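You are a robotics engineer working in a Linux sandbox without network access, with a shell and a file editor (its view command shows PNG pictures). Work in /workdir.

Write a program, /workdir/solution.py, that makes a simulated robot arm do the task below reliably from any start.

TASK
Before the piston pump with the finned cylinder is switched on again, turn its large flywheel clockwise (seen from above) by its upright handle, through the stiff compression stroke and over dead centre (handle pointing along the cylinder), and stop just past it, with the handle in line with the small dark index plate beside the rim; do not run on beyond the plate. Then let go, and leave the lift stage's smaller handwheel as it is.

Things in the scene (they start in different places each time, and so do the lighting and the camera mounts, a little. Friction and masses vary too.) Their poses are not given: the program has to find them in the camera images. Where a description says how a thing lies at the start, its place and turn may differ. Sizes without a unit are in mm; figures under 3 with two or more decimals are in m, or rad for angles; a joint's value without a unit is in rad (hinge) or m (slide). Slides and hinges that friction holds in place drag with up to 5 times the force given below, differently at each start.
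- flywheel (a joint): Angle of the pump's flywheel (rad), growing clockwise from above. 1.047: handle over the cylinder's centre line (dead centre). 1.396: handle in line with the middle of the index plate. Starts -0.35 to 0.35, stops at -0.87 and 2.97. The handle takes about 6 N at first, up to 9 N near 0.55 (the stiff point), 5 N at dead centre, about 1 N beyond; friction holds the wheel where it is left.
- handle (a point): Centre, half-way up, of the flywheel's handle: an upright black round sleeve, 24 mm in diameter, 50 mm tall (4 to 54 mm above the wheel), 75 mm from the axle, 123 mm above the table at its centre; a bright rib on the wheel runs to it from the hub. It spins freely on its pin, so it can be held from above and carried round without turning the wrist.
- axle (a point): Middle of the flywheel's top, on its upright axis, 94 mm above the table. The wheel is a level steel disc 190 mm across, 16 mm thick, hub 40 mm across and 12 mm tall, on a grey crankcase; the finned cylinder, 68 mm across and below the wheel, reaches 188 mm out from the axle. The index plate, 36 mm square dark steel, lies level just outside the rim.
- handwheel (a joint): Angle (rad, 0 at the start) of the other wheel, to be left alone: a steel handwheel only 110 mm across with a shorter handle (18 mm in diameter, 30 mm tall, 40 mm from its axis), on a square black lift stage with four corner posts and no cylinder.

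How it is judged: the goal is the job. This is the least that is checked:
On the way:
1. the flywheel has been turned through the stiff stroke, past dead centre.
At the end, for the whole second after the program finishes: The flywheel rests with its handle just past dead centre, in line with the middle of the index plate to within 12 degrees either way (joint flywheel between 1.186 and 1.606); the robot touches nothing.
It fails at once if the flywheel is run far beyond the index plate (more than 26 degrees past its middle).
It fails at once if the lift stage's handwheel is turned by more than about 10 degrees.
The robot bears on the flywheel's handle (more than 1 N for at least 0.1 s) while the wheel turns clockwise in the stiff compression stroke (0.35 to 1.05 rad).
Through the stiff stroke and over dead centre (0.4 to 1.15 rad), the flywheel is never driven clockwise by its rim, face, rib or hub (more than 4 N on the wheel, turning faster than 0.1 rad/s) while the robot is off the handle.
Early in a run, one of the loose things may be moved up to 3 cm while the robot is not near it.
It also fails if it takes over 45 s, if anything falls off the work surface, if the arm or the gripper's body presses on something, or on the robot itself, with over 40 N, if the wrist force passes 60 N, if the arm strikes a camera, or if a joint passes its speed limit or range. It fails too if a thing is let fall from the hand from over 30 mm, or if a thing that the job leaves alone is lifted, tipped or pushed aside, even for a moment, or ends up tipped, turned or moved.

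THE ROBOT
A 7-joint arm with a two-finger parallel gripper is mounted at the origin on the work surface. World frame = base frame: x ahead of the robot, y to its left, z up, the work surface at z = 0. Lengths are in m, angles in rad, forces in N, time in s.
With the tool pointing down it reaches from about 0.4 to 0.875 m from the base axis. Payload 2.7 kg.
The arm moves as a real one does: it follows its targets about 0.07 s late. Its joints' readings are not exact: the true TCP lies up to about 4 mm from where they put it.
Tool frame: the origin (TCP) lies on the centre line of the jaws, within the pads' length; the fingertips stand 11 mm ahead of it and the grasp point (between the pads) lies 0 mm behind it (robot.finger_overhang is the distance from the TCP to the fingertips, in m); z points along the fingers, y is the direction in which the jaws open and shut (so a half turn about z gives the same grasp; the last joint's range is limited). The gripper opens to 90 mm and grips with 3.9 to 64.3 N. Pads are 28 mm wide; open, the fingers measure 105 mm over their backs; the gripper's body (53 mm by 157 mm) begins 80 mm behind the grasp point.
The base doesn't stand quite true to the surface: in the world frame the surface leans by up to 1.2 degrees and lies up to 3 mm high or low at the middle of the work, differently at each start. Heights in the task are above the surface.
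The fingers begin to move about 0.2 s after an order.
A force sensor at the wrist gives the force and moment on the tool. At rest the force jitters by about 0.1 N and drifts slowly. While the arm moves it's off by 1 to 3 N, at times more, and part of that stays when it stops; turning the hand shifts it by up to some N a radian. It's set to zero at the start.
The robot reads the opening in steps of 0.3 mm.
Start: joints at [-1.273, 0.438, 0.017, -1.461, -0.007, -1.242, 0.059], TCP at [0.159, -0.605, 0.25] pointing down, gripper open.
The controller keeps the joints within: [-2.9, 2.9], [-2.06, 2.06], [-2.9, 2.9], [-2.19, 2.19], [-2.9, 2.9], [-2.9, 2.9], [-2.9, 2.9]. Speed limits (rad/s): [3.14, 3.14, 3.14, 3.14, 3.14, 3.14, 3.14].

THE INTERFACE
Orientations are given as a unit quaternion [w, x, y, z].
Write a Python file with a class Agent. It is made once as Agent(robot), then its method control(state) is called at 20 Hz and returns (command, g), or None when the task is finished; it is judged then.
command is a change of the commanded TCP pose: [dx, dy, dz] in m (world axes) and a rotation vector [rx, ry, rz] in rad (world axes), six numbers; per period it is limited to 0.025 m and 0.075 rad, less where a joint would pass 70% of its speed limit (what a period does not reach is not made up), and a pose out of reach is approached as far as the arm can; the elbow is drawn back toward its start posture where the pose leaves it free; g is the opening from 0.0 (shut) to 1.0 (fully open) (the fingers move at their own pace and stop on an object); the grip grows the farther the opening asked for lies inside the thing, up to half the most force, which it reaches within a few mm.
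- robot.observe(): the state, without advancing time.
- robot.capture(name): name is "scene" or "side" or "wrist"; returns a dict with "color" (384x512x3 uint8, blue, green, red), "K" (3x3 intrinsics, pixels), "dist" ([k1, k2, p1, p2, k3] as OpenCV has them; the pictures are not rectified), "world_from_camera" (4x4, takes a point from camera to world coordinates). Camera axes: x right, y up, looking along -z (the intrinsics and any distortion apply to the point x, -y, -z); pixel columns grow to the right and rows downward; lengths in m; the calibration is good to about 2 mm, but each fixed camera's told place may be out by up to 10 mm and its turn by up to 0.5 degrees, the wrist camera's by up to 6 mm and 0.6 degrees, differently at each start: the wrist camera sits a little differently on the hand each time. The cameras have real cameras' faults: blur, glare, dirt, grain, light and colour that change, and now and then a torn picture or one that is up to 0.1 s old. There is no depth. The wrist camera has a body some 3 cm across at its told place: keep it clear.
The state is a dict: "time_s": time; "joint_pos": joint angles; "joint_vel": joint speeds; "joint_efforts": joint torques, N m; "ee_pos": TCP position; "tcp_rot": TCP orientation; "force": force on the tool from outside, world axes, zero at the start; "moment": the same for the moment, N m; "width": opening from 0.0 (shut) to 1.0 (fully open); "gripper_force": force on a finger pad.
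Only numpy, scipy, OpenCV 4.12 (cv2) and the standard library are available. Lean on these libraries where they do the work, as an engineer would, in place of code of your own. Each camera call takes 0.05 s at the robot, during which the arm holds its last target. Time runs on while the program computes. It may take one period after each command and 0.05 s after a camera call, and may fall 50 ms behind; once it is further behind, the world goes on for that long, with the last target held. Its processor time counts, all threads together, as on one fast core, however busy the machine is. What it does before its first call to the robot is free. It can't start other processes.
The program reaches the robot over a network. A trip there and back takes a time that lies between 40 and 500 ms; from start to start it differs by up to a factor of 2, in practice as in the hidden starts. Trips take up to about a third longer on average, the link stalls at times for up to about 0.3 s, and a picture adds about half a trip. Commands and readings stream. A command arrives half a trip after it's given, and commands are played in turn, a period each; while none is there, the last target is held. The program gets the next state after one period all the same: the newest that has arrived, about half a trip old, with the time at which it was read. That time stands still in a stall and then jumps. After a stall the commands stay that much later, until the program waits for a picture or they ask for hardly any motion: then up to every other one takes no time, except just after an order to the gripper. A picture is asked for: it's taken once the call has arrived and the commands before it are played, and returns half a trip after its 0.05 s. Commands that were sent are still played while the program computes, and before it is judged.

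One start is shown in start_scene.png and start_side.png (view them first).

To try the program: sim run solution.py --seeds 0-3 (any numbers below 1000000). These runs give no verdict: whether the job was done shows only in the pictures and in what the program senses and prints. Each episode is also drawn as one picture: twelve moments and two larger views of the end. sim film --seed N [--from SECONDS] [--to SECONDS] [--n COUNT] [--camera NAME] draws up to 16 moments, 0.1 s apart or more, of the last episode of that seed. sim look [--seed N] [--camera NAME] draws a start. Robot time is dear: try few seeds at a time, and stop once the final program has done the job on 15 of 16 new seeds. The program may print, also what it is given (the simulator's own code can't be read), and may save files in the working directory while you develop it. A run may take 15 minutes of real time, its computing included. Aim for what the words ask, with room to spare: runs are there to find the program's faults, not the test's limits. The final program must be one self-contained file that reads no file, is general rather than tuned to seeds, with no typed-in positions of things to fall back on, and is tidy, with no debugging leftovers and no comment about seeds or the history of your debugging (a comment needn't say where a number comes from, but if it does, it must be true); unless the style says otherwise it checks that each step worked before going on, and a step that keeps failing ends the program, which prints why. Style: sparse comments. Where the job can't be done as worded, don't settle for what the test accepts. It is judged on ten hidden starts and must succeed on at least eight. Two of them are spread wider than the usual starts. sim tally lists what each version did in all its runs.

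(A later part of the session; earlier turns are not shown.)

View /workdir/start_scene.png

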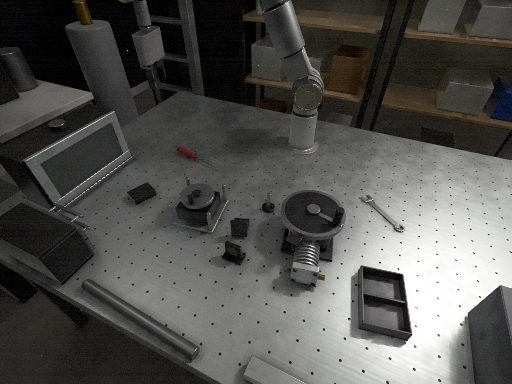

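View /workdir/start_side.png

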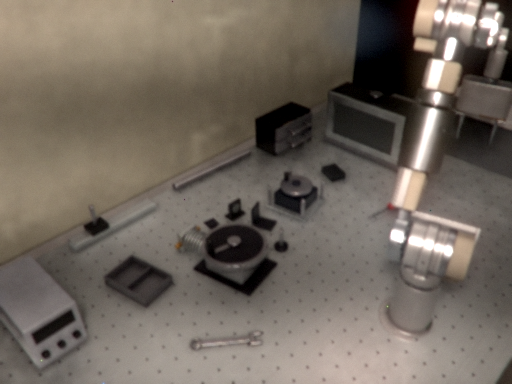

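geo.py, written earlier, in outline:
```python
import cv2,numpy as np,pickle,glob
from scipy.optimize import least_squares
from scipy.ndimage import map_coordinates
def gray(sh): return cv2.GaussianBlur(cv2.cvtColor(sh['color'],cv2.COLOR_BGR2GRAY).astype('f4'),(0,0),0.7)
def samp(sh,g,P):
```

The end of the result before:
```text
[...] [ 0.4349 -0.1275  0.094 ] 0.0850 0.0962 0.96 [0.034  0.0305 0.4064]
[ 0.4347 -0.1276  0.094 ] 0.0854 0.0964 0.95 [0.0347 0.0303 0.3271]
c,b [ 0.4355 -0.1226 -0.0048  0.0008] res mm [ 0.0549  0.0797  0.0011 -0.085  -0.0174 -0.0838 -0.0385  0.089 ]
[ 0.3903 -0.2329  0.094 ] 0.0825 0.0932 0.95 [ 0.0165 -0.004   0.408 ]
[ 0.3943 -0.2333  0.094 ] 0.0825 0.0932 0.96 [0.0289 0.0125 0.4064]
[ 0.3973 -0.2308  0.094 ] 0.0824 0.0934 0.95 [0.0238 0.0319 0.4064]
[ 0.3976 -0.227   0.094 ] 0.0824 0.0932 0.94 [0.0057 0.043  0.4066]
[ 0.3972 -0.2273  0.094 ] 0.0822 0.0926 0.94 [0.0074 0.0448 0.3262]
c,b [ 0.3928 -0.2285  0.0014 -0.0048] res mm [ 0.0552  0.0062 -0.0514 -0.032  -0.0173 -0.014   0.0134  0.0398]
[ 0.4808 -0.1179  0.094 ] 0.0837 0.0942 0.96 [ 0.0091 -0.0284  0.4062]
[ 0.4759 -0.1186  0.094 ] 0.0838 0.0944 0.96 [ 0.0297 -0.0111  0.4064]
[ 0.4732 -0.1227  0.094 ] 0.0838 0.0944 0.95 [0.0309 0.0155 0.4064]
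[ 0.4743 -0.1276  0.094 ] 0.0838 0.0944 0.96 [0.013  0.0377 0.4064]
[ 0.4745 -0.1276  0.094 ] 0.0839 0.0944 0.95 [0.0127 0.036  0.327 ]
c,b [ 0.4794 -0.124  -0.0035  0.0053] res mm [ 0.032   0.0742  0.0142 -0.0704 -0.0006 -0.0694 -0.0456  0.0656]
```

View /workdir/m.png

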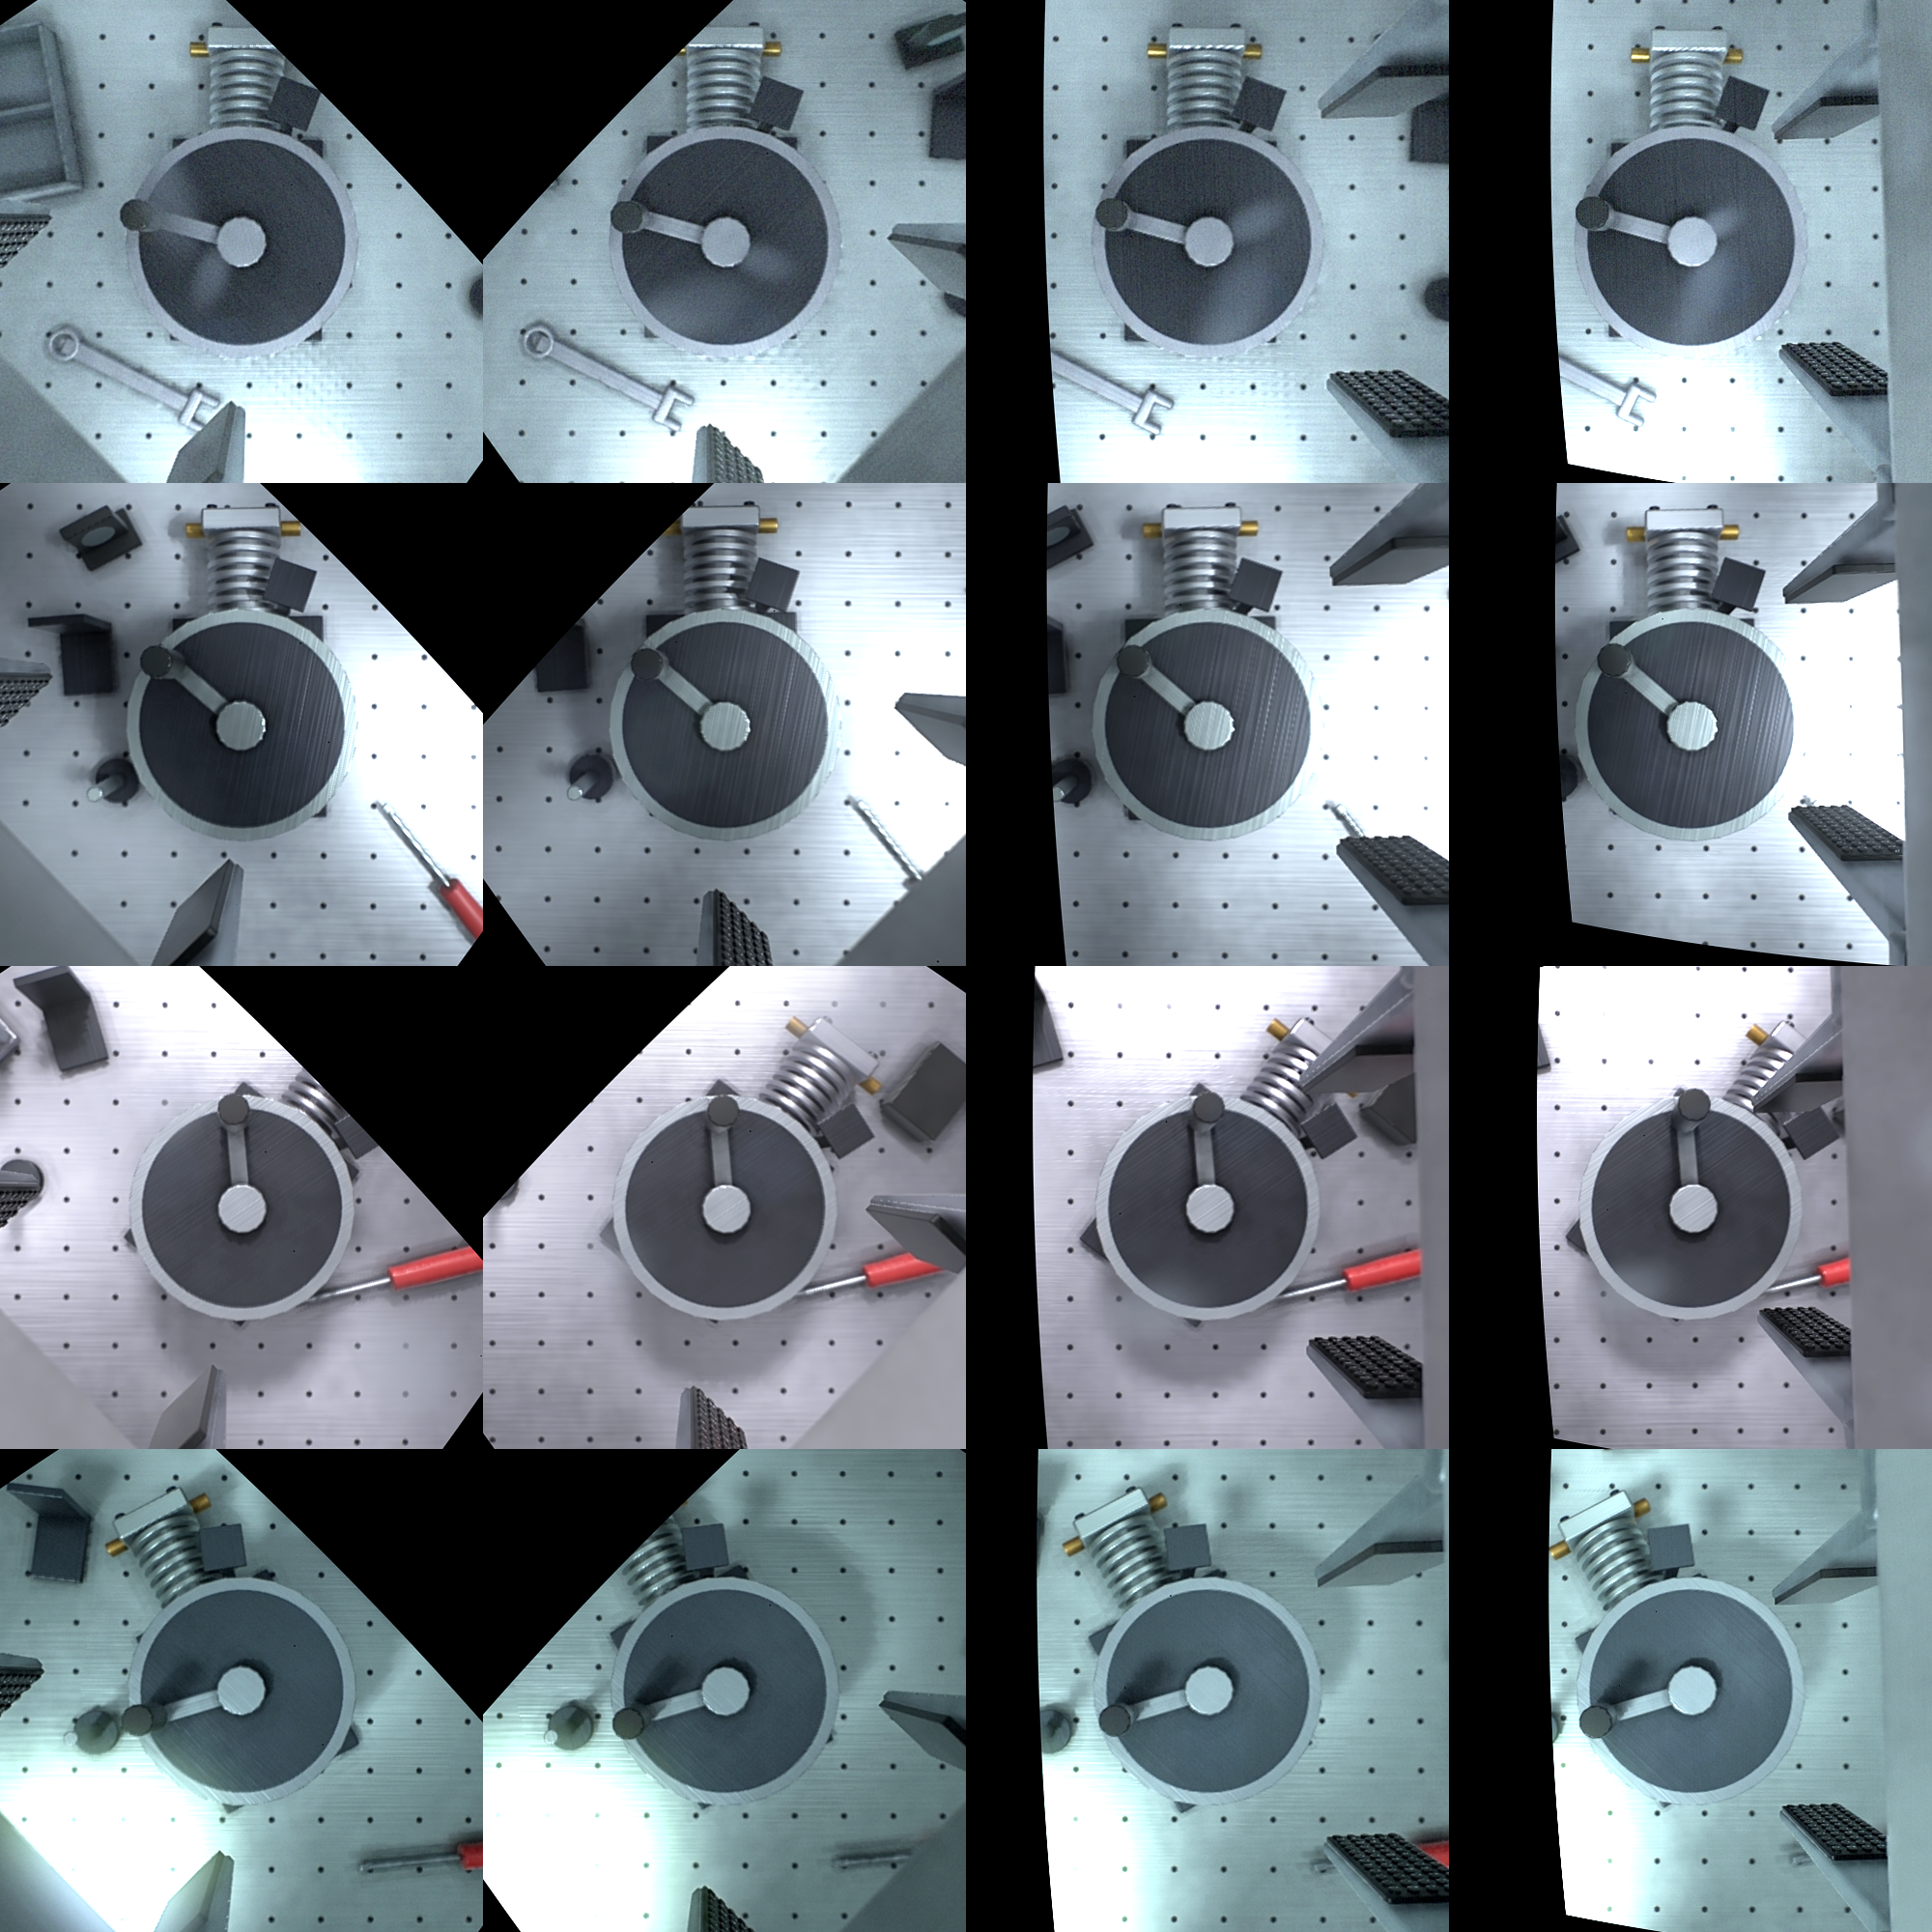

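```bash
cd /workdir; cat > geo2.py <<'E'
from geo import *
from scipy.optimize import minimize
views=[]
for f in sorted(glob.glob('data/p2_*')):
    for n,sh,st in pickle.load(open(f,'rb'))[2:]:
        c,ri,ro,inl=fit(sh); o=sh['world_from_camera'][:3,3]; c=o+(c-o)*.084/ri
        views.append((sh,np.log(gray(sh)+10),c))
def seg(a,b,z,n):
    a,b=complex(*a),complex(*b); t=(np.arange(n)+.5)/n
    return np.c_[a+(b-a)*t,np.full(n,1j*(b-a)/abs(b-a)),np.full(n,z)]
def rect(r0,r1,w,z,n=10): return np.vstack([seg((r0,-w),(r0,w),z,n),seg((r1,-w),(r1,w),z,n),seg((r0,w),(r1,w),z,n),seg((r0,-w),(r1,-w),z,n)])
def circ(r,rad,z,n=24):
    u=np.exp(2j*np.pi*np.arange(n)/n); return np.c_[r+rad*u,u,np.full(n,z)]
def esc(v,M,ang,eps=.05,raw=False):
    sh,g,c=v; e=np.exp(1j*np.atleast_1d(ang))[:,None]
    def at(d):
        q=e*(M[:,0]+d*M[:,1]); return samp(sh,g,c+np.stack([q.real,q.imag,0*q.real+M[:,2].real],-1))
    dn=at(.0012)-at(-.0012); dt=at(.0012j)-at(-.0012j)
    if raw: return abs(dn).mean(1)
    return ((dn**2-dt**2)/(dn**2+dt**2+eps**2)).mean(1)
A=np.radians(np.arange(-180,180,.5))
def top(s):
    i=s.argmax(); d=abs((A-A[i]+np.pi)%(2*np.pi)-np.pi)>.15
    return f'{np.degrees(A[i]):7.1f} {s[i]:.2f}/{s[d].max():.2f}'
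if __name__=='__main__':
  pa=[]
  for v in views:
    p=esc(v,rect(.101,.137,.018,-.002),A); pa.append(A[p.argmax()])
    rib=np.vstack([seg((.024,w),(.060,w),.003,12) for w in (-.007,.007)])
    print(v[2],'plate',top(p),'rib',top(esc(v,rib,A)),'top',top(esc(v,circ(.075,.012,.054),A)))
  good=[i for i in range(20) if i not in (10,13,14)]
  f=lambda x:-sum(esc(views[i],rect(x[0]-x[2],x[0]+x[2],x[2],x[1]),pa[i]+np.linspace(-.015,.015,13),raw=True).max() for i in good)
  for z in (-.015,-.01,-.005,0,.005):
    o=minimize(lambda x:f([x[0],z,x[1]]),[.119-z*.3,.018],method='Nelder-Mead',options=dict(xatol=1e-4,fatol=1e-2)); print(z,o.x,o.fun)
  # mean images in the pump frame, at several heights
  ims=[]
  for z in (-.002,-.012,-.022):
    acc=0;n=0
    for i in good:
        sh,g,c=views[i]; a,b=np.mgrid[.21:.06:-.00025,.08:-.08:-.00025]; q=(a+1j*b)*np.exp(1j*(pa[i]+.349))
        uv=project(sh,c+np.dstack([q.real,q.imag,0*a+z])).astype('f4'); t=cv2.remap(sh['color'],uv[...,0],uv[...,1],cv2.INTER_CUBIC).astype('f4')
        m=(t.sum(2,keepdims=True)>0); acc=acc+t/t[m[...,0]].mean(0)*120; n=n+m
    ims.append(acc/n)
  cv2.imwrite('m.png',np.hstack(ims))
E
python3 geo2.py
```

View /workdir/m.png

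```text
[0.4428 0.2521 0.0992] plate   -21.0 0.57/0.32 rib    74.0 0.96/0.30 top    73.0 0.71/0.19
[0.4424 0.2509 0.0994] plate   -21.0 0.59/0.25 rib    74.0 0.99/0.37 top    72.5 0.62/0.15
[0.443  0.2499 0.0996] plate   -21.0 0.57/0.41 rib    74.0 0.99/0.28 top    73.0 0.69/0.17
[0.4443 0.2495 0.0993] plate   -21.0 0.61/0.21 rib    74.5 0.99/0.35 top    73.5 0.60/0.17
[0.4448 0.2498 0.1001] plate   -20.0 0.63/0.28 rib    74.0 0.99/0.35 top    74.0 0.66/0.32
[ 0.4331 -0.119   0.0981] plate   -19.5 0.35/0.29 rib    48.5 0.98/0.28 top    48.0 0.63/0.18
[ 0.4313 -0.1219  0.0984] plate   -19.5 0.46/0.25 rib    49.0 0.99/0.41 top    49.0 0.48/0.19
[ 0.4323 -0.1252  0.0989] plate   -19.0 0.48/0.38 rib    49.0 0.98/0.45 top    49.0 0.52/0.19
[ 0.4353 -0.1271  0.0988] plate   -19.5 0.54/0.25 rib    49.0 0.98/0.51 top    50.0 0.32/0.23
[ 0.4353 -0.1272  0.0993] plate   -19.0 0.53/0.33 rib    49.0 0.99/0.65 top    50.0 0.36/0.34
[ 0.3899 -0.2329  0.0865] plate   -57.5 0.40/0.33 rib     5.0 0.99/0.31 top     3.5 0.48/0.18
[ 0.3937 -0.2336  0.0865] plate   -29.5 0.43/0.36 rib     5.0 0.98/0.30 top     5.0 0.45/0.16
[ 0.3968 -0.2315  0.0862] plate   -28.0 0.46/0.43 rib     4.5 0.98/0.30 top     6.0 0.43/0.13
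[ 0.3975 -0.2278  0.0859] plate   -58.5 0.44/0.36 rib     4.5 0.98/0.33 top     3.5 0.48/0.15
[ 0.3971 -0.2283  0.0869] plate   -58.0 0.34/0.30 rib     4.5 0.98/0.33 top     3.0 0.58/0.31
[ 0.4808 -0.1178  0.0927] plate     7.5 0.53/0.22 rib   106.0 0.98/0.32 top   106.0 0.32/0.14
[ 0.4759 -0.1186  0.0929] plate     7.5 0.45/0.45 rib   106.5 0.98/0.27 top   104.5 0.36/0.19
[ 0.4731 -0.1227  0.0931] plate     7.5 0.41/0.40 rib   106.0 0.99/0.25 top   105.0 0.60/0.14
[ 0.4742 -0.1277  0.0931] plate     8.0 0.56/0.44 rib   106.0 0.98/0.22 top   105.5 0.71/0.13
[ 0.4745 -0.1276  0.0936] plate     7.5 0.54/0.28 rib   106.0 0.98/0.20 top   105.0 0.65/0.22
-0.015 [0.1243 0.0182] -7.0890727043151855
-0.01 [0.1231 0.018 ] -7.429566383361816
-0.005 [0.1218 0.0178] -7.575987339019775
0 [0.1205 0.0176] -7.486345291137695
0.005 [0.1193 0.0174] -7.163045883178711
[ WARN:0@5.131] global loadsave.cpp:1063 imwrite_ Unsupported depth image for selected encoder is fallbacked to CV_8U.
```

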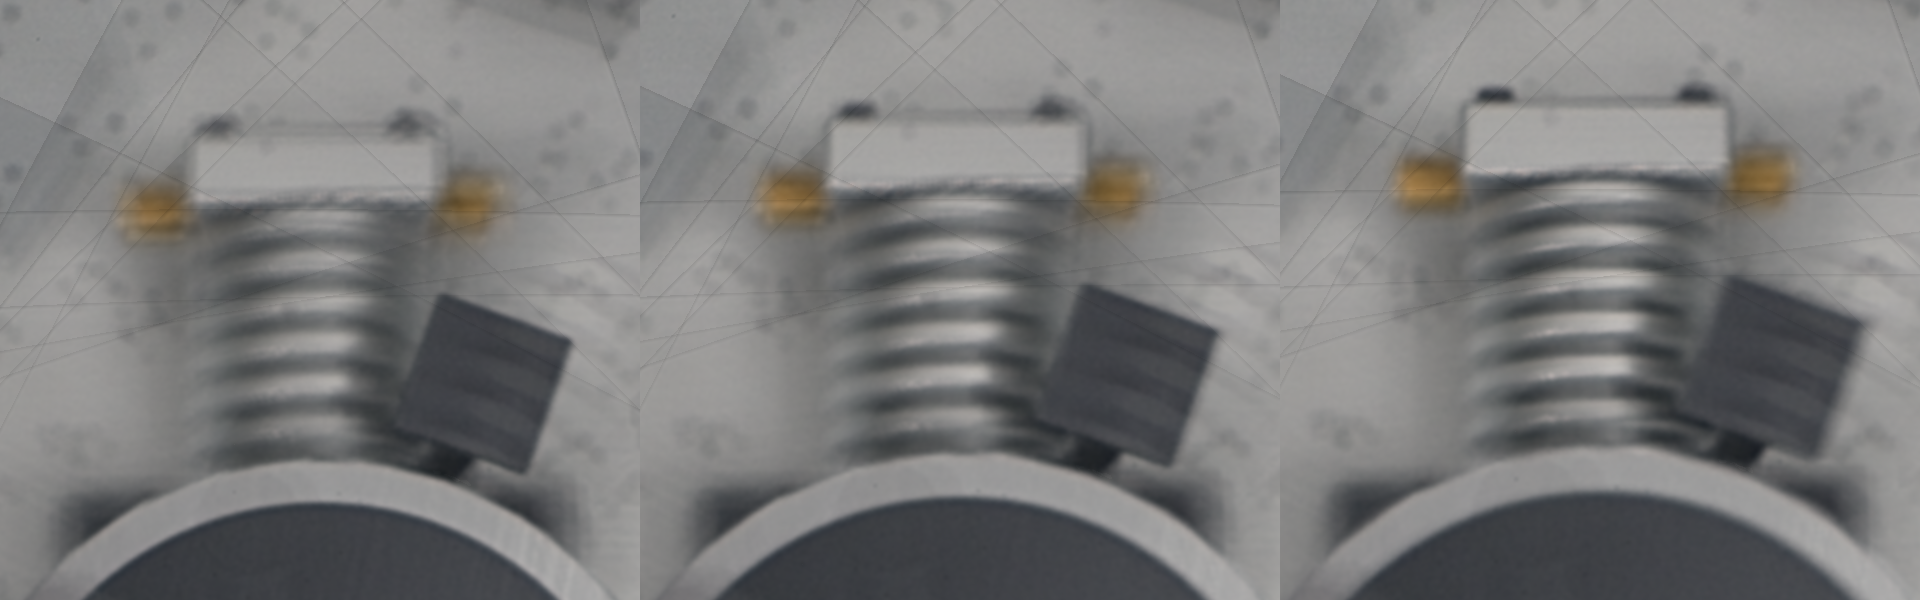

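```bash
cd /workdir; cat > solution.py <<'E'
"""Bar the pump's flywheel over dead centre by its handle and stop at the index plate.

Plan positions are complex numbers x + iy, and bearings grow anticlockwise.
"""
import cv2
import numpy as np
from scipy.ndimage import map_coordinates, maximum_filter
from scipy.optimize import least_squares
from scipy.spatial.transform import Rotation

cv2.setNumThreads(1)

PERIOD = 0.05
OPENING = 0.090
WHEEL_TOP = 0.094
RIM_RADIUS = 0.095
FACE_RADIUS = 0.084          # the dark face inside the bright rim
CRANK = 0.075
HANDLE_DIAMETER = 0.024
PLATE_PAST_CENTRE = 0.349
STROKE_RANGE = (0.6, 2.2)    # how far clockwise of the handle the plate is looked for

VIEW_HEIGHT = 0.34
VIEW_SETBACK = 0.025
VIEW_TURNS = (-1.0, 0.0, 1.0)
GRIP_HEIGHT = 0.033          # heights above the wheel
CLEAR_HEIGHT = 0.095
SQUEEZE = 0.0015
TURN_RATE = 0.3
TOUCH_FORCE = 12.0
JAM_FORCE = 50.0
TOLERANCE = np.radians(5)
LAST_TRY_TIME = 31.0

BEARINGS = np.radians(np.arange(0, 360, 0.5))


class Failure(Exception):
    pass


def wrap(angle):
    return (angle + np.pi) % (2 * np.pi) - np.pi


def unit(angle):
    return np.exp(1j * angle)


def points(plan, z):
    return np.stack(np.broadcast_arrays(np.real(plan), np.imag(plan), z), -1)


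def pose(plan, z, yaw):
    return np.array([plan.real, plan.imag, z, yaw])


# An edge model has one row per point: place from the axle, normal, height above the wheel.
def line(start, end, z, count):
    along = (np.arange(count) + 0.5) / count
    normal = 1j * (end - start) / abs(end - start)
    return np.c_[start + (end - start) * along, np.full(count, normal), np.full(count, z)]


def box(near, far, half_width, z):
    side = 1j * half_width
    corners = [near - side, far - side, far + side, near + side]
    return np.vstack([line(corners[i - 1], corners[i], z, 8) for i in range(4)])


def circle(centre, radius, z):
    normals = unit(np.linspace(0, 2 * np.pi, 20, endpoint=False))
    return np.c_[centre + radius * normals, normals, np.full(len(normals), z)]


RIB = np.vstack([line(0.024 + side, 0.060 + side, 0.003, 10) for side in (-0.007j, 0.007j)])
HANDLE_TOP = circle(CRANK, HANDLE_DIAMETER / 2, 0.054)
PLATE = box(0.1035, 0.1395, 0.018, -0.004)
HEAD = box(0.166, 0.184, 0.032, -0.022)
FINS = np.vstack([line(r - 0.018j, r + 0.018j, -0.022, 2) for r in np.arange(0.105, 0.160, 0.003)])


class Picture:
    def __init__(self, shot):
        self.camera = np.asarray(shot["world_from_camera"])
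        self.K = np.asarray(shot["K"])
        self.dist = np.asarray(shot["dist"])
        grey = cv2.cvtColor(shot["color"], cv2.COLOR_BGR2GRAY).astype(np.float32)
        self.level = np.log(cv2.GaussianBlur(grey, (0, 0), 0.7) + 10)

    def sample(self, world):
        """Log brightness at world points; NaN outside the picture."""
        local = (world - self.camera[:3, 3]) @ self.camera[:3, :3]
        x, y = -local[..., 0] / local[..., 2], local[..., 1] / local[..., 2]
        k1, k2, p1, p2, k3 = self.dist
        r2 = x * x + y * y
        gain = 1 + r2 * (k1 + r2 * (k2 + r2 * k3))
        u = self.K[0, 0] * (x * gain + 2 * p1 * x * y + p2 * (r2 + 2 * x * x)) + self.K[0, 2]
        v = self.K[1, 1] * (y * gain + 2 * p2 * x * y + p1 * (r2 + 2 * y * y)) + self.K[1, 2]
        return map_coordinates(self.level, [v, u], order=1, cval=np.nan)

    def wheel_scores(self, xs, ys):
        """How well the edges round each grid point match the two circles of the rim."""
        step = xs[1] - xs[0]
        top = self.sample(points(xs[:, None] + 1j * ys, WHEEL_TOP))
        gx = np.nan_to_num(cv2.Sobel(top, -1, 0, 1, scale=1 / 8))
        gy = np.nan_to_num(cv2.Sobel(top, -1, 1, 0, scale=1 / 8))
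        direction = (gx + 1j * gy) ** 2 / (gx ** 2 + gy ** 2 + 0.03 ** 2)
        span = step * np.arange(-int(RIM_RADIUS / step) - 3, int(RIM_RADIUS / step) + 4)
        offset = span[:, None] + 1j * span
        weight = sum(np.exp(-((abs(offset) - r) / step) ** 2) for r in (FACE_RADIUS, RIM_RADIUS))
        kernel = weight / weight.sum() * unit(2 * np.angle(offset))
        return sum(cv2.filter2D(part(direction).copy(), -1, part(kernel).copy(),
                                borderType=cv2.BORDER_CONSTANT) for part in (np.real, np.imag))


def wheel_candidates(pictures):
    """The likeliest places of the axle within reach, best first."""
    step = 0.004
    xs, ys = np.arange(0.0, 1.0, step), np.arange(-0.8, 0.8, step)
    grid = xs[:, None] + 1j * ys
    scores = [picture.wheel_scores(xs, ys) for picture in pictures]
    total = sum(score + maximum_filter(score, 11) for score in scores)
    peaks = (total == maximum_filter(total, 41)) & (abs(grid) > 0.3) & (abs(grid) < 0.85)
    return grid[peaks][np.argsort(-total[peaks])]


class WheelView:
    """The flywheel as measured in one wrist picture."""

    def __init__(self, picture, guess, yaw):
        self.picture, self.yaw = picture, yaw
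        span = np.arange(-0.18, 0.18, 0.003)
        scores = picture.wheel_scores(guess.real + span, guess.imag + span)
        i, j = np.unravel_index(scores.argmax(), scores.shape)
        centre = guess + span[i] + 1j * span[j]

        rays = unit(np.linspace(0, 2 * np.pi, 120, endpoint=False))
        radii = FACE_RADIUS + np.arange(-0.008, 0.008, 0.00025)
        for _ in range(2):
            profile = picture.sample(points(centre + rays[:, None] * radii, WHEEL_TOP))
            rise = np.nan_to_num(profile[:, 6:] - profile[:, :-6])
            edge = rays * radii[3:-3][rise.argmax(1)]
            fit = least_squares(lambda c: abs(edge - complex(c[0], c[1])) - c[2],
                                [0, 0, FACE_RADIUS], loss="cauchy", f_scale=0.0005)
            centre += complex(*fit.x[:2])
        on_circle = (abs(fit.fun) < 0.001) & (rise.max(1) > 0.02)

        # The face's apparent size gives its distance along the line of sight.
        eye = picture.camera[:3, 3]
        x, y, self.z = eye + (points(centre, WHEEL_TOP) - eye) * FACE_RADIUS / fit.x[2]
        self.centre = complex(x, y)

        scores = self.match(RIB, BEARINGS) + 0.5 * self.match(HANDLE_TOP, BEARINGS)
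        self.handle = peak(BEARINGS, scores)
        self.good = on_circle.mean() > 0.55 and abs(self.z - WHEEL_TOP) < 0.025 and scores.max() > 0.6

    def match(self, model, bearings, contrast=0.05):
        """How well the picture's edges follow the model turned to each bearing, -1 to 1."""
        place, normal, height = model.T

        def slope(step):
            ahead, behind = (self.picture.sample(points(
                self.centre + unit(bearings)[:, None] * (place + shift * normal), self.z + height.real))
                for shift in (step, -step))
            return np.nan_to_num(ahead - behind)

        across, along = slope(0.0012) ** 2, slope(0.0012j) ** 2
        return ((across - along) / (across + along + contrast ** 2)).mean(1)


def peak(bearings, scores):
    """The bearing at the middle of the highest peak."""
    best = bearings[scores.argmax()]
    offset = wrap(bearings - best)
    weight = np.clip(scores - scores.max() + 0.15, 0, None) * (abs(offset) < 0.08)
    return best + np.average(offset, weights=weight)


def find_plate(views, handle):
    """The index plate's bearing, or None unless plate and cylinder stand out together."""
    bearings = handle - np.arange(*STROKE_RANGE, np.radians(0.5))
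    cylinder = bearings + PLATE_PAST_CENTRE
    scores = np.mean([view.match(PLATE, bearings) + 0.5 * view.match(HEAD, cylinder)
                      + view.match(FINS, cylinder, contrast=0.1) for view in views], 0)
    plate = peak(bearings, scores)
    rival = scores[abs(bearings - plate) > 0.2].max()
    return plate if scores.max() > max(0.5, rival + 0.12) else None


def find_axle(views):
    """The axle's place, freed of the camera's mounting error, which turns with the hand."""
    design = np.array([[1, unit(view.yaw)] for view in views])
    seen = np.array([view.centre for view in views])
    solution = np.linalg.lstsq(design, seen, rcond=None)[0]
    consistent = abs(design @ solution - seen).max() < 0.001 and abs(solution[1]) < 0.016
    return solution[0] if consistent else None


class Agent:
    def __init__(self, robot):
        self.robot = robot
        self.state = None
        self.target = None           # commanded x, y, z, yaw
        self.opening = OPENING
        self.steps = self.run()

    def control(self, state):
        self.state = state
        return next(self.steps, None)

    def run(self):
        self.target = self.measured()
        try:
            yield from self.survey()
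            yield from self.bar_over()
        except Failure as failure:
            print(f"Stopped: {failure}")
            yield from self.withdraw()

    # Motion

    def measured(self):
        axes = Rotation.from_quat(self.state["tcp_rot"], scalar_first=True).as_matrix()
        yaw = np.arctan2(axes[1, 0], axes[0, 0])
        if self.target is not None:
            yaw = self.target[3] + wrap(yaw - self.target[3])
        return np.r_[self.state["ee_pos"], yaw]

    def width(self):
        return self.state["width"] * OPENING

    def command(self, target):
        change, self.target = target - self.target, target
        return np.r_[change[:3], 0, 0, change[3]], self.opening / OPENING

    def wait(self, done, timeout):
        """Hold until done() is true in three fresh readings running; say whether it was."""
        count, stamp = 0, self.state["time_s"]
        for _ in range(round(timeout / PERIOD)):
            yield self.command(self.target)
            if self.state["time_s"] > stamp:
                count, stamp = count + 1 if done() else 0, self.state["time_s"]
            if count == 3:
                return True
        return False

    def follow(self, path, duration, force_limit=None):
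        """Run smoothly along path(0..1); stop and return False if the force passes the limit."""
        rest = np.array(self.state["force"])
        for t in np.linspace(0, 1, int(duration / PERIOD) + 2)[1:]:
            yield self.command(path(t * t * (3 - 2 * t)))
            if force_limit and np.linalg.norm(self.state["force"] - rest) > force_limit:
                return False
        return True

    def move(self, goal, speed=0.25, force_limit=None):
        """Move to a pose, swinging round the base rather than cutting across it."""
        start = self.target
        first, last = complex(*start[:2]), complex(*goal[:2])

        def path(u):
            z, yaw = start[2:] + u * (goal - start)[2:]
            return pose(first * (last / first) ** u, z, yaw)

        duration = max(np.linalg.norm((goal - start)[:3]) / speed, abs(goal[3] - start[3]) / 0.9, 0.3)
        return (yield from self.follow(path, duration, force_limit))

    def settle(self):
        def error():
            offset = self.measured() - self.target
            return np.linalg.norm(offset * [1, 1, 1, 0.1])

        arrived = yield from self.wait(lambda: error() < 0.003, 1.5)
        if not arrived and error() > 0.006:
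            goal, self.target = self.target, self.measured()
            yield from self.move(goal, speed=0.1, force_limit=TOUCH_FORCE)
            if not (yield from self.wait(lambda: error() < 0.006, 1.5)):
                raise Failure("the arm does not reach its target")

    def release(self):
        self.opening = OPENING
        return (yield from self.wait(lambda: self.width() > HANDLE_DIAMETER + 0.02, 2.5))

    def rise(self, z):
        yield from self.move(np.r_[self.target[:2], max(z, self.target[2]), self.target[3]], speed=0.2)

    def withdraw(self):
        if (yield from self.release()):
            yield from self.rise(WHEEL_TOP + CLEAR_HEIGHT + 0.02)

    # Looking

    def look(self, axle, yaw):
        """Measure the wheel from above with the hand at this yaw; None if it is not seen."""
        yield from self.move(pose(axle - VIEW_SETBACK * unit(yaw), VIEW_HEIGHT, yaw), speed=0.3)
        yield from self.settle()
        for _ in range(2):
            view = WheelView(Picture(self.robot.capture("wrist")), axle, yaw)
            yield self.command(self.target)
            if view.good:
                return view
        return None

    def survey(self):
        """Find the axle, the wheel's height and the bearings of the handle and the plate."""
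        candidates = wheel_candidates([Picture(self.robot.capture(name)) for name in ("scene", "side")])
        yield from self.rise(VIEW_HEIGHT)
        for guess in candidates[:3]:
            azimuth, views = np.angle(guess), []
            for turn in VIEW_TURNS + (0.5, -0.5, -1.4):
                view = yield from self.look(guess, azimuth + turn)
                if view is not None:
                    views.append(view)
                    guess = view.centre
                    if len(views) >= 3 and self.locate(views[-3:]):
                        return
                elif not views and turn != VIEW_TURNS[0]:
                    break
            if views:
                raise Failure("the views of the flywheel and its index plate do not agree")
        raise Failure("no flywheel found")

    def locate(self, views):
        spread = np.array([wrap(view.handle - views[0].handle) for view in views])
        self.handle = views[0].handle + np.median(spread)
        self.z = np.median([view.z for view in views])
        self.axle = find_axle(views)
        self.plate = find_plate(views, self.handle)
        return self.axle is not None and self.plate is not None and np.ptp(spread) < 0.07

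    # Turning

    def bar_over(self):
        # The jaws shut along the handle's path and turn with it: a pad pushes squarely, and
        # radial errors slide along the pads. Of the two such yaws, take the one nearer the
        # middle of the last joint's range.
        middle = (self.handle + self.plate) / 2
        self.yaw_offset = np.pi * np.round((np.angle(self.axle) - middle) / np.pi)
        for _ in range(3):
            gripped = yield from self.grip()
            if gripped:
                yield from self.turn()
            if not (yield from self.release()):
                raise Failure("the fingers do not open")
            yield from self.rise(self.z + CLEAR_HEIGHT)
            for turn in (0, 0.4):
                view = yield from self.look(self.axle, self.target[3] + turn)
                if view is not None:
                    break
            else:
                raise Failure("the handle cannot be seen to check it")
            self.handle = self.plate + wrap(view.handle - self.plate)
            miss = self.plate - self.handle
            where = f"{np.degrees(miss):+.1f} degrees clockwise of the plate's middle"
            if abs(miss) < TOLERANCE:
                print(f"Done: the handle rests {where}.")
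                return
            if self.state["time_s"] > LAST_TRY_TIME:
                break
        raise Failure(f"out of tries or time, with the handle {where}" + ("" if gripped else ", not gripped"))

    def handle_pose(self, bearing, height=GRIP_HEIGHT):
        return pose(self.axle + CRANK * unit(bearing), self.z + height, bearing + self.yaw_offset)

    def grip(self):
        yield from self.move(self.handle_pose(self.handle, CLEAR_HEIGHT))
        yield from self.settle()
        if not (yield from self.move(self.handle_pose(self.handle), 0.06, TOUCH_FORCE)):
            return False
        yield from self.settle()
        self.opening = HANDLE_DIAMETER - SQUEEZE
        return (yield from self.wait(
            lambda: abs(self.width() - HANDLE_DIAMETER) < 0.004 and self.state["gripper_force"] > 1, 3.0))

    def turn(self):
        start, sweep = self.handle, self.plate - self.handle
        if not (yield from self.follow(lambda u: self.handle_pose(start + u * sweep),
                                       max(abs(sweep) / TURN_RATE, 1.0), JAM_FORCE)):
            self.target_back = None
            raise Failure("the flywheel is jammed")
        yield from self.settle()
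E
cat > off.py <<'E'
import pickle,glob,time,numpy as np,sys
import solution as S
for f in sorted(glob.glob('data/p2_*')):
    L=pickle.load(open(f,'rb')); t=time.process_time()
    c=S.wheel_candidates([S.Picture(l[1]) for l in L[:2]]); print(np.round(c[:3],3),time.process_time()-t)
    V=[]
    for (n,sh,st),yaw in zip(L[2:6],(-.8,0,.8,1.6)):
        t=time.process_time(); v=S.WheelView(S.Picture(sh),c[0],yaw); V.append(v); dt=time.process_time()-t
        b=v.handle-np.arange(.6,2.2,np.radians(.5)); cy=b+.349
        parts=[v.match(S.PLATE,b),.5*v.match(S.HEAD,cy),v.match(S.FINS,cy,.1)]; s=sum(parts); i=s.argmax()
        print(f'  {v.centre:.4f} {v.z:.4f} h={np.degrees(v.handle):.1f} {v.good} plate={np.degrees(b[i]):.1f} {s[i]:.2f}/{s[abs(b-b[i])>.2].max():.2f}',np.round([p[i] for p in parts],2),f'{dt:.3f}')
    t=time.process_time();print(S.find_axle(V[:3]),np.degrees(S.find_plate(V[:3],V[0].handle)),time.process_time()-t)
E
python3 off.py
```

```text
[0.452+0.256j 0.532-0.648j 0.48 -0.076j] 0.06400636000000004
  0.4428+0.2521j 0.0993 h=73.7 True plate=-20.2 1.43/0.39 [0.65 0.28 0.5 ] 0.023
  0.4424+0.2509j 0.0994 h=73.7 True plate=-20.7 1.10/0.21 [0.84 0.   0.26] 0.020
  0.4430+0.2499j 0.0996 h=73.3 True plate=-20.6 1.52/0.39 [0.74 0.31 0.47] 0.018
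  0.4443+0.2495j 0.0993 h=74.0 True plate=-20.3 1.67/0.40 [0.81 0.37 0.49] 0.017
(0.4439511158423667+0.2510606470498482j) -20.5030971692641 0.015232339999999844
[0.448-0.116j 0.548+0.496j 0.364+0.316j] 0.06039637000000009
  0.4331-0.1190j 0.0981 h=48.6 True plate=-18.8 1.54/0.47 [0.69 0.34 0.51] 0.018
  0.4313-0.1219j 0.0984 h=48.5 True plate=-18.9 1.07/0.38 [0.68 0.   0.39] 0.015
  0.4323-0.1253j 0.0988 h=49.2 True plate=-18.7 1.33/0.40 [0.7  0.26 0.37] 0.019
  0.4353-0.1271j 0.0988 h=49.3 True plate=-18.6 1.34/0.34 [0.74 0.33 0.27] 0.017
(0.43571904062803185-0.12248450227835679j) -18.935116865991567 0.012722730000000126
[0.4  -0.224j 0.668-0.34j  0.588+0.112j] 0.05718560999999989
  0.3900-0.2329j 0.0866 h=4.6 True plate=-57.3 0.56/0.39 [0.38 0.   0.18] 0.018
  0.3937-0.2336j 0.0865 h=4.8 True plate=-57.1 1.24/0.31 [0.63 0.12 0.48] 0.018
  0.3968-0.2315j 0.0861 h=4.7 True plate=-57.2 1.34/0.30 [0.59 0.13 0.62] 0.017
  0.3975-0.2278j 0.0859 h=4.2 True plate=-56.7 1.01/0.23 [0.58 0.04 0.39] 0.018
(0.3927030371743922-0.22882973004006518j) -57.42581053966298 0.012048389999999909
[0.488-0.124j 0.536+0.524j 0.62 -0.036j] 0.05809037000000017
  0.4808-0.1178j 0.0928 h=106.2 True plate=7.4 1.45/0.43 [0.77 0.24 0.45] 0.017
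  0.4759-0.1186j 0.0930 h=105.8 True plate=7.4 0.94/0.28 [0.55 0.01 0.38] 0.014
  0.4732-0.1227j 0.0932 h=105.8 True plate=7.5 1.17/0.39 [0.84 0.   0.32] 0.015
  0.4742-0.1277j 0.0932 h=105.8 True plate=8.0 1.64/0.30 [0.8  0.35 0.49] 0.016
(0.4793447701774394-0.12393910849701018j) 7.664323756549528 0.012457680000000027
```

```bash
cd /workdir; sed -i '/self.target_back = None/d' solution.py
cat > tail.txt <<'E'


import pickle, time
_Base = Agent
class _Rec:
    def __init__(s, r): s.r=r; s.caps=[]
    def capture(s, n):
        c=s.r.capture(n); s.caps.append((n,c,s.agent.target.copy(),s.agent.state['time_s'])); return c
class Agent(_Base):
    def __init__(s, robot):
        rec=_Rec(robot); rec.agent=s; super().__init__(rec); s.log=[]
    def control(s, st):
        out=super().control(st); s.log.append((dict(st),s.target.copy(),s.opening))
        if out is None:
            info={k:getattr(s,k,None) for k in ('axle','z','handle','plate','yaw_offset')}
            name=f'data/run_{time.time_ns()}.pkl'; print(name,{k:np.round(v,4).item() for k,v in info.items() if v is not None},len(s.robot.caps),'pictures')
            pickle.dump((s.log,s.robot.caps,info),open(name,'wb'))
        return out
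E
cat > trace.py <<'E'
import pickle,sys,glob,numpy as np
for f in sorted(glob.glob('data/run_*'))[-int(sys.argv[1]):]:
    log,caps,I=pickle.load(open(f,'rb')); print(f,[round(c[3],1) for c in caps])
    idx=[i for i,l in enumerate(log) if l[0]['ee_pos'][2]<I['z']+.06]
    F0=log[idx[0]][0]['force']
    for i in idx[::int(sys.argv[2])]:
        st,tg,op=log[i]; p=complex(*st['ee_pos'][:2])-I['axle']; t=complex(*tg[:2])-I['axle']; F=st['force']-F0; f=complex(*F[:2])/(p/abs(p))
        print(f"t={st['time_s']:5.2f} q={1.396+I['plate']-np.angle(p):6.3f} cmd={1.396+I['plate']-np.angle(t):6.3f} r={abs(p)*1e3:5.1f} z={(st['ee_pos'][2]-I['z'])*1e3:5.1f} Fr={f.real:5.1f} Ft={f.imag:5.1f} Fz={F[2]:5.1f} w={st['width']*90:5.1f} g={st['gripper_force']:5.1f} j7={st['joint_pos'][6]:.2f}")
E
cat solution.py tail.txt > dev.py; sim run dev.py --seeds 0-1; python3 trace.py 2 5
```

```text
seed 0: ran (23.27 s)
  peaks (forces smoothed over 0.04 s; joint_speed as a share of its limit): {'wrist_N': 25.39, 'joint_speed': 0.46}
  printed:
    Done: the handle rests -0.7 degrees clockwise of the plate's middle.
    data/run_1799221395204694374.pkl {'axle': (0.4482+0.1455j), 'z': 0.097, 'handle': -0.413, 'plate': -0.4247, 'yaw_offset': 0.0} 6 pictures
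seed 1: ran (21.15 s)
  peaks (forces smoothed over 0.04 s; joint_speed as a share of its limit): {'wrist_N': 28.49, 'joint_speed': 0.43}
  printed:
    Done: the handle rests +1.6 degrees clockwise of the plate's middle.
    data/run_1799221393896604252.pkl {'axle': (0.4794-0.124j), 'z': 0.0931, 'handle': 0.1077, 'plate': 0.1353, 'yaw_offset': -0.0} 6 pictures
seed 0 drawn, picture: /workdir/pics/film_7_0.png
seed 1 drawn, picture: /workdir/pics/film_7_1.png
2 run
data/run_1799221393896604252.pkl [0.0, 0.0, 3.1, 4.7, 6.3, 19.6]
t= 8.84 q=-0.319 cmd=-0.316 r= 74.5 z= 58.0 Fr=  0.0 Ft= -0.0 Fz=  0.0 w= 89.9 g=  0.0 j7=-1.87
t= 9.09 q=-0.320 cmd=-0.316 r= 74.6 z= 39.4 Fr=  0.4 Ft=  0.2 Fz= -0.6 w= 89.9 g=  0.0 j7=-1.88
t= 9.34 q=-0.323 cmd=-0.316 r= 74.7 z= 33.5 Fr=  0.5 Ft=  0.1 Fz= -0.2 w= 89.9 g=  0.0 j7=-1.88
t= 9.59 q=-0.335 cmd=-0.316 r= 75.0 z= 33.4 Fr=  0.6 Ft=  0.1 Fz= -0.1 w= 89.9 g=  0.0 j7=-1.88
t= 9.84 q=-0.347 cmd=-0.316 r= 75.4 z= 32.6 Fr=  0.5 Ft=  0.2 Fz= -0.1 w= 64.0 g=  0.0 j7=-1.89
t=10.09 q=-0.321 cmd=-0.316 r= 74.7 z= 33.6 Fr=  0.4 Ft= -0.1 Fz= -0.2 w= 34.0 g=  0.0 j7=-1.89
t=10.34 q=-0.319 cmd=-0.316 r= 74.6 z= 33.7 Fr=  0.8 Ft=  0.8 Fz=  0.5 w= 23.6 g= 32.0 j7=-1.89
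t=10.59 q=-0.318 cmd=-0.303 r= 74.6 z= 33.7 Fr=  2.0 Ft=  4.1 Fz=  3.2 w= 23.6 g= 32.1 j7=-1.90
t=10.84 q=-0.315 cmd=-0.272 r= 74.6 z= 33.7 Fr=  2.5 Ft=  6.9 Fz=  5.5 w= 23.6 g= 32.1 j7=-1.88
t=11.09 q=-0.279 cmd=-0.226 r= 74.6 z= 33.6 Fr=  2.1 Ft=  7.0 Fz=  5.1 w= 23.6 g= 32.1 j7=-1.84
t=11.34 q=-0.228 cmd=-0.166 r= 74.7 z= 33.6 Fr=  2.6 Ft=  6.9 Fz=  5.0 w= 23.6 g= 32.1 j7=-1.79
t=11.59 q=-0.164 cmd=-0.093 r= 74.7 z= 33.5 Fr=  2.3 Ft=  7.4 Fz=  4.7 w= 23.6 g= 32.1 j7=-1.73
t=11.84 q=-0.089 cmd=-0.010 r= 74.8 z= 33.4 Fr=  2.0 Ft=  7.3 Fz=  5.0 w= 23.6 g= 32.1 j7=-1.66
t=12.09 q=-0.004 cmd= 0.082 r= 74.9 z= 33.3 Fr=  2.3 Ft=  7.0 Fz=  3.8 w= 23.6 g= 32.0 j7=-1.58
t=12.34 q= 0.089 cmd= 0.181 r= 75.1 z= 33.2 Fr=  2.1 Ft=  7.2 Fz=  3.8 w= 23.6 g= 32.0 j7=-1.49
t=12.59 q= 0.188 cmd= 0.286 r= 75.2 z= 33.0 Fr=  2.9 Ft=  7.6 Fz=  3.7 w= 23.6 g= 32.0 j7=-1.40
t=12.84 q= 0.292 cmd= 0.395 r= 75.4 z= 32.9 Fr=  2.7 Ft=  7.9 Fz=  3.4 w= 23.6 g= 32.0 j7=-1.31
t=13.09 q= 0.398 cmd= 0.506 r= 75.6 z= 32.8 Fr=  3.1 Ft=  8.5 Fz=  2.7 w= 23.6 g= 32.0 j7=-1.21
t=13.34 q= 0.506 cmd= 0.618 r= 75.8 z= 32.6 Fr=  2.8 Ft=  8.0 Fz=  1.9 w= 23.6 g= 32.0 j7=-1.11
t=13.59 q= 0.613 cmd= 0.728 r= 76.1 z= 32.5 Fr=  1.8 Ft=  8.3 Fz=  1.3 w= 23.6 g= 32.0 j7=-1.02
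t=13.83 q= 0.707 cmd= 0.836 r= 76.3 z= 32.4 Fr=  0.5 Ft=  7.7 Fz=  1.0 w= 23.6 g= 32.0 j7=-0.93
t=14.08 q= 0.796 cmd= 0.939 r= 76.6 z= 32.4 Fr= -0.9 Ft=  7.4 Fz=  1.4 w= 23.6 g= 31.9 j7=-0.84
t=14.34 q= 0.897 cmd= 1.035 r= 76.8 z= 32.3 Fr= -0.7 Ft=  7.0 Fz=  0.4 w= 23.6 g= 31.9 j7=-0.75
t=14.59 q= 0.991 cmd= 1.124 r= 76.9 z= 32.2 Fr=  0.4 Ft=  5.9 Fz= -1.7 w= 23.6 g= 31.9 j7=-0.67
t=14.84 q= 1.078 cmd= 1.203 r= 77.1 z= 32.2 Fr=  1.5 Ft=  4.6 Fz= -2.9 w= 23.6 g= 31.9 j7=-0.60
t=15.09 q= 1.156 cmd= 1.271 r= 77.2 z= 32.2 Fr=  2.6 Ft=  3.5 Fz= -4.9 w= 23.6 g= 31.9 j7=-0.53
t=15.33 q= 1.254 cmd= 1.326 r= 77.2 z= 32.2 Fr= 10.6 Ft=  2.3 Fz=-16.6 w= 23.6 g= 32.0 j7=-0.48
t=15.53 q= 1.315 cmd= 1.366 r= 77.2 z= 32.3 Fr= 15.1 Ft=  2.3 Fz=-21.5 w= 23.6 g= 32.0 j7=-0.44
t=15.84 q= 1.365 cmd= 1.390 r= 77.2 z= 32.3 Fr= 15.3 Ft=  1.6 Fz=-19.6 w= 23.6 g= 32.0 j7=-0.40
t=16.09 q= 1.399 cmd= 1.396 r= 77.3 z= 32.2 Fr= 12.5 Ft=  1.5 Fz= -9.9 w= 23.6 g= 32.0 j7=-0.38
t=16.34 q= 1.432 cmd= 1.396 r= 77.4 z= 32.0 Fr=  8.8 Ft=  1.2 Fz=  1.9 w= 23.6 g= 32.0 j7=-0.37
t=16.59 q= 1.437 cmd= 1.396 r= 77.4 z= 32.2 Fr= 11.6 Ft= -3.9 Fz=-15.4 w= 23.6 g= 32.0 j7=-0.36
t=16.84 q= 1.437 cmd= 1.396 r= 77.3 z= 32.2 Fr= 14.5 Ft= -4.9 Fz=-18.6 w= 23.6 g= 32.0 j7=-0.36
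t=17.09 q= 1.436 cmd= 1.396 r= 77.4 z= 32.2 Fr= 13.9 Ft= -4.7 Fz=-18.0 w= 23.6 g= 32.0 j7=-0.35
t=17.34 q= 1.436 cmd= 1.396 r= 77.3 z= 32.2 Fr= 13.9 Ft= -4.6 Fz=-18.0 w= 23.6 g= 32.0 j7=-0.35
t=17.58 q= 1.436 cmd= 1.396 r= 77.3 z= 32.2 Fr= 14.0 Ft= -4.6 Fz=-17.9 w= 23.6 g= 32.0 j7=-0.34
t=17.84 q= 1.436 cmd= 1.396 r= 77.3 z= 32.2 Fr= 13.9 Ft= -4.5 Fz=-17.9 w= 23.6 g= 32.0 j7=-0.34
t=18.08 q= 1.429 cmd= 1.396 r= 76.4 z= 34.5 Fr=  4.0 Ft= -0.8 Fz= -0.1 w= 42.7 g=  0.0 j7=-0.34
t=18.34 q= 1.407 cmd= 1.396 r= 75.4 z= 34.3 Fr=  4.0 Ft= -0.9 Fz= -0.1 w= 73.5 g=  0.0 j7=-0.33
data/run_1799221395204694374.pkl [0.0, 0.0, 4.9, 7.8, 9.2, 21.7]
t=12.36 q= 0.331 cmd= 0.303 r= 72.2 z= 58.9 Fr=  0.0 Ft=  0.0 Fz=  0.0 w= 89.9 g=  0.0 j7=-0.27
t=12.61 q= 0.328 cmd= 0.303 r= 71.6 z= 39.5 Fr= -0.4 Ft=  0.3 Fz=  0.3 w= 89.9 g=  0.0 j7=-0.27
t=12.86 q= 0.327 cmd= 0.303 r= 71.6 z= 33.6 Fr= -0.3 Ft= -0.1 Fz=  0.5 w= 89.9 g=  0.0 j7=-0.27
t=13.10 q= 0.327 cmd= 0.303 r= 71.6 z= 33.6 Fr= -0.3 Ft= -0.1 Fz=  0.4 w= 89.9 g=  0.0 j7=-0.27
t=13.36 q= 0.327 cmd= 0.303 r= 71.7 z= 33.6 Fr= -0.4 Ft= -0.1 Fz=  0.4 w= 89.9 g=  0.0 j7=-0.27
t=13.61 q= 0.326 cmd= 0.303 r= 71.6 z= 33.5 Fr= -0.4 Ft= -0.2 Fz=  0.5 w= 89.9 g=  0.0 j7=-0.27
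t=13.86 q= 0.324 cmd= 0.303 r= 71.7 z= 33.5 Fr= -0.6 Ft= -0.2 Fz=  0.4 w= 89.9 g=  0.0 j7=-0.27
t=14.11 q= 0.324 cmd= 0.303 r= 71.7 z= 33.5 Fr= -0.5 Ft= -0.2 Fz=  0.5 w= 89.9 g=  0.0 j7=-0.27
t=14.36 q= 0.323 cmd= 0.303 r= 71.7 z= 33.5 Fr= -0.5 Ft= -0.2 Fz=  0.4 w= 89.9 g=  0.0 j7=-0.27
t=14.61 q= 0.324 cmd= 0.303 r= 71.7 z= 33.5 Fr= -0.5 Ft= -0.2 Fz=  0.4 w= 76.1 g=  0.0 j7=-0.27
t=14.86 q= 0.336 cmd= 0.303 r= 71.3 z= 33.6 Fr= -0.5 Ft= -0.2 Fz=  0.4 w= 46.1 g=  0.0 j7=-0.27
t=15.11 q= 0.323 cmd= 0.303 r= 71.4 z= 33.5 Fr= -1.5 Ft=  5.1 Fz=  4.7 w= 23.6 g= 32.1 j7=-0.27
t=15.36 q= 0.324 cmd= 0.318 r= 71.4 z= 33.6 Fr= -1.5 Ft=  5.0 Fz=  4.5 w= 23.6 g= 32.1 j7=-0.27
t=15.61 q= 0.323 cmd= 0.359 r= 71.3 z= 33.6 Fr=  3.4 Ft=  6.3 Fz=  1.0 w= 23.6 g= 32.1 j7=-0.25
t=15.86 q= 0.324 cmd= 0.422 r= 71.4 z= 33.6 Fr= -0.5 Ft= 14.9 Fz=  4.0 w= 23.6 g= 32.1 j7=-0.22
t=16.11 q= 0.372 cmd= 0.504 r= 71.5 z= 33.5 Fr= -0.5 Ft= 16.3 Fz=  3.6 w= 23.6 g= 32.1 j7=-0.16
t=16.36 q= 0.459 cmd= 0.600 r= 71.6 z= 33.5 Fr= -0.3 Ft= 16.5 Fz=  2.2 w= 23.6 g= 32.1 j7=-0.09
t=16.61 q= 0.535 cmd= 0.705 r= 71.8 z= 33.4 Fr= -0.6 Ft= 17.9 Fz=  1.8 w= 23.6 g= 32.1 j7=-0.03
t=16.86 q= 0.639 cmd= 0.816 r= 71.9 z= 33.4 Fr=  0.9 Ft= 17.5 Fz= -0.9 w= 23.6 g= 32.1 j7=0.05
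t=17.11 q= 0.746 cmd= 0.928 r= 72.0 z= 33.3 Fr=  3.4 Ft= 18.1 Fz= -4.2 w= 23.6 g= 32.1 j7=0.14
t=17.36 q= 0.855 cmd= 1.037 r= 72.0 z= 33.3 Fr=  6.6 Ft= 17.4 Fz=-10.8 w= 23.6 g= 32.1 j7=0.22
t=17.61 q= 0.952 cmd= 1.139 r= 72.2 z= 33.3 Fr=  4.2 Ft= 17.4 Fz=-19.4 w= 23.6 g= 32.1 j7=0.31
t=17.86 q= 1.048 cmd= 1.229 r= 72.3 z= 33.2 Fr=  2.9 Ft= 16.4 Fz=-14.8 w= 23.6 g= 32.1 j7=0.39
t=18.10 q= 1.153 cmd= 1.304 r= 72.5 z= 33.0 Fr= -3.9 Ft= 14.0 Fz=  2.9 w= 23.6 g= 32.1 j7=0.46
t=18.36 q= 1.240 cmd= 1.359 r= 72.5 z= 32.9 Fr= -3.8 Ft= 13.2 Fz=  5.0 w= 23.6 g= 32.1 j7=0.53
t=18.61 q= 1.300 cmd= 1.391 r= 72.5 z= 32.9 Fr= -4.3 Ft= 13.3 Fz=  3.6 w= 23.6 g= 32.1 j7=0.57
t=18.86 q= 1.364 cmd= 1.396 r= 72.6 z= 32.8 Fr= -7.6 Ft= 13.1 Fz=  3.8 w= 23.6 g= 32.1 j7=0.60
t=19.11 q= 1.386 cmd= 1.396 r= 72.6 z= 32.8 Fr= -7.1 Ft= 12.0 Fz=  3.7 w= 23.6 g= 32.1 j7=0.61
t=19.36 q= 1.399 cmd= 1.396 r= 74.0 z= 32.8 Fr= -0.5 Ft=  6.6 Fz= -1.9 w= 26.2 g=  1.4 j7=0.61
t=19.61 q= 1.460 cmd= 1.396 r= 75.7 z= 33.1 Fr= -0.8 Ft=  4.1 Fz=  0.2 w= 54.5 g=  0.0 j7=0.62
t=19.86 q= 1.453 cmd= 1.396 r= 75.6 z= 35.8 Fr=  0.5 Ft=  4.5 Fz= -1.2 w= 84.8 g=  0.0 j7=0.63
```

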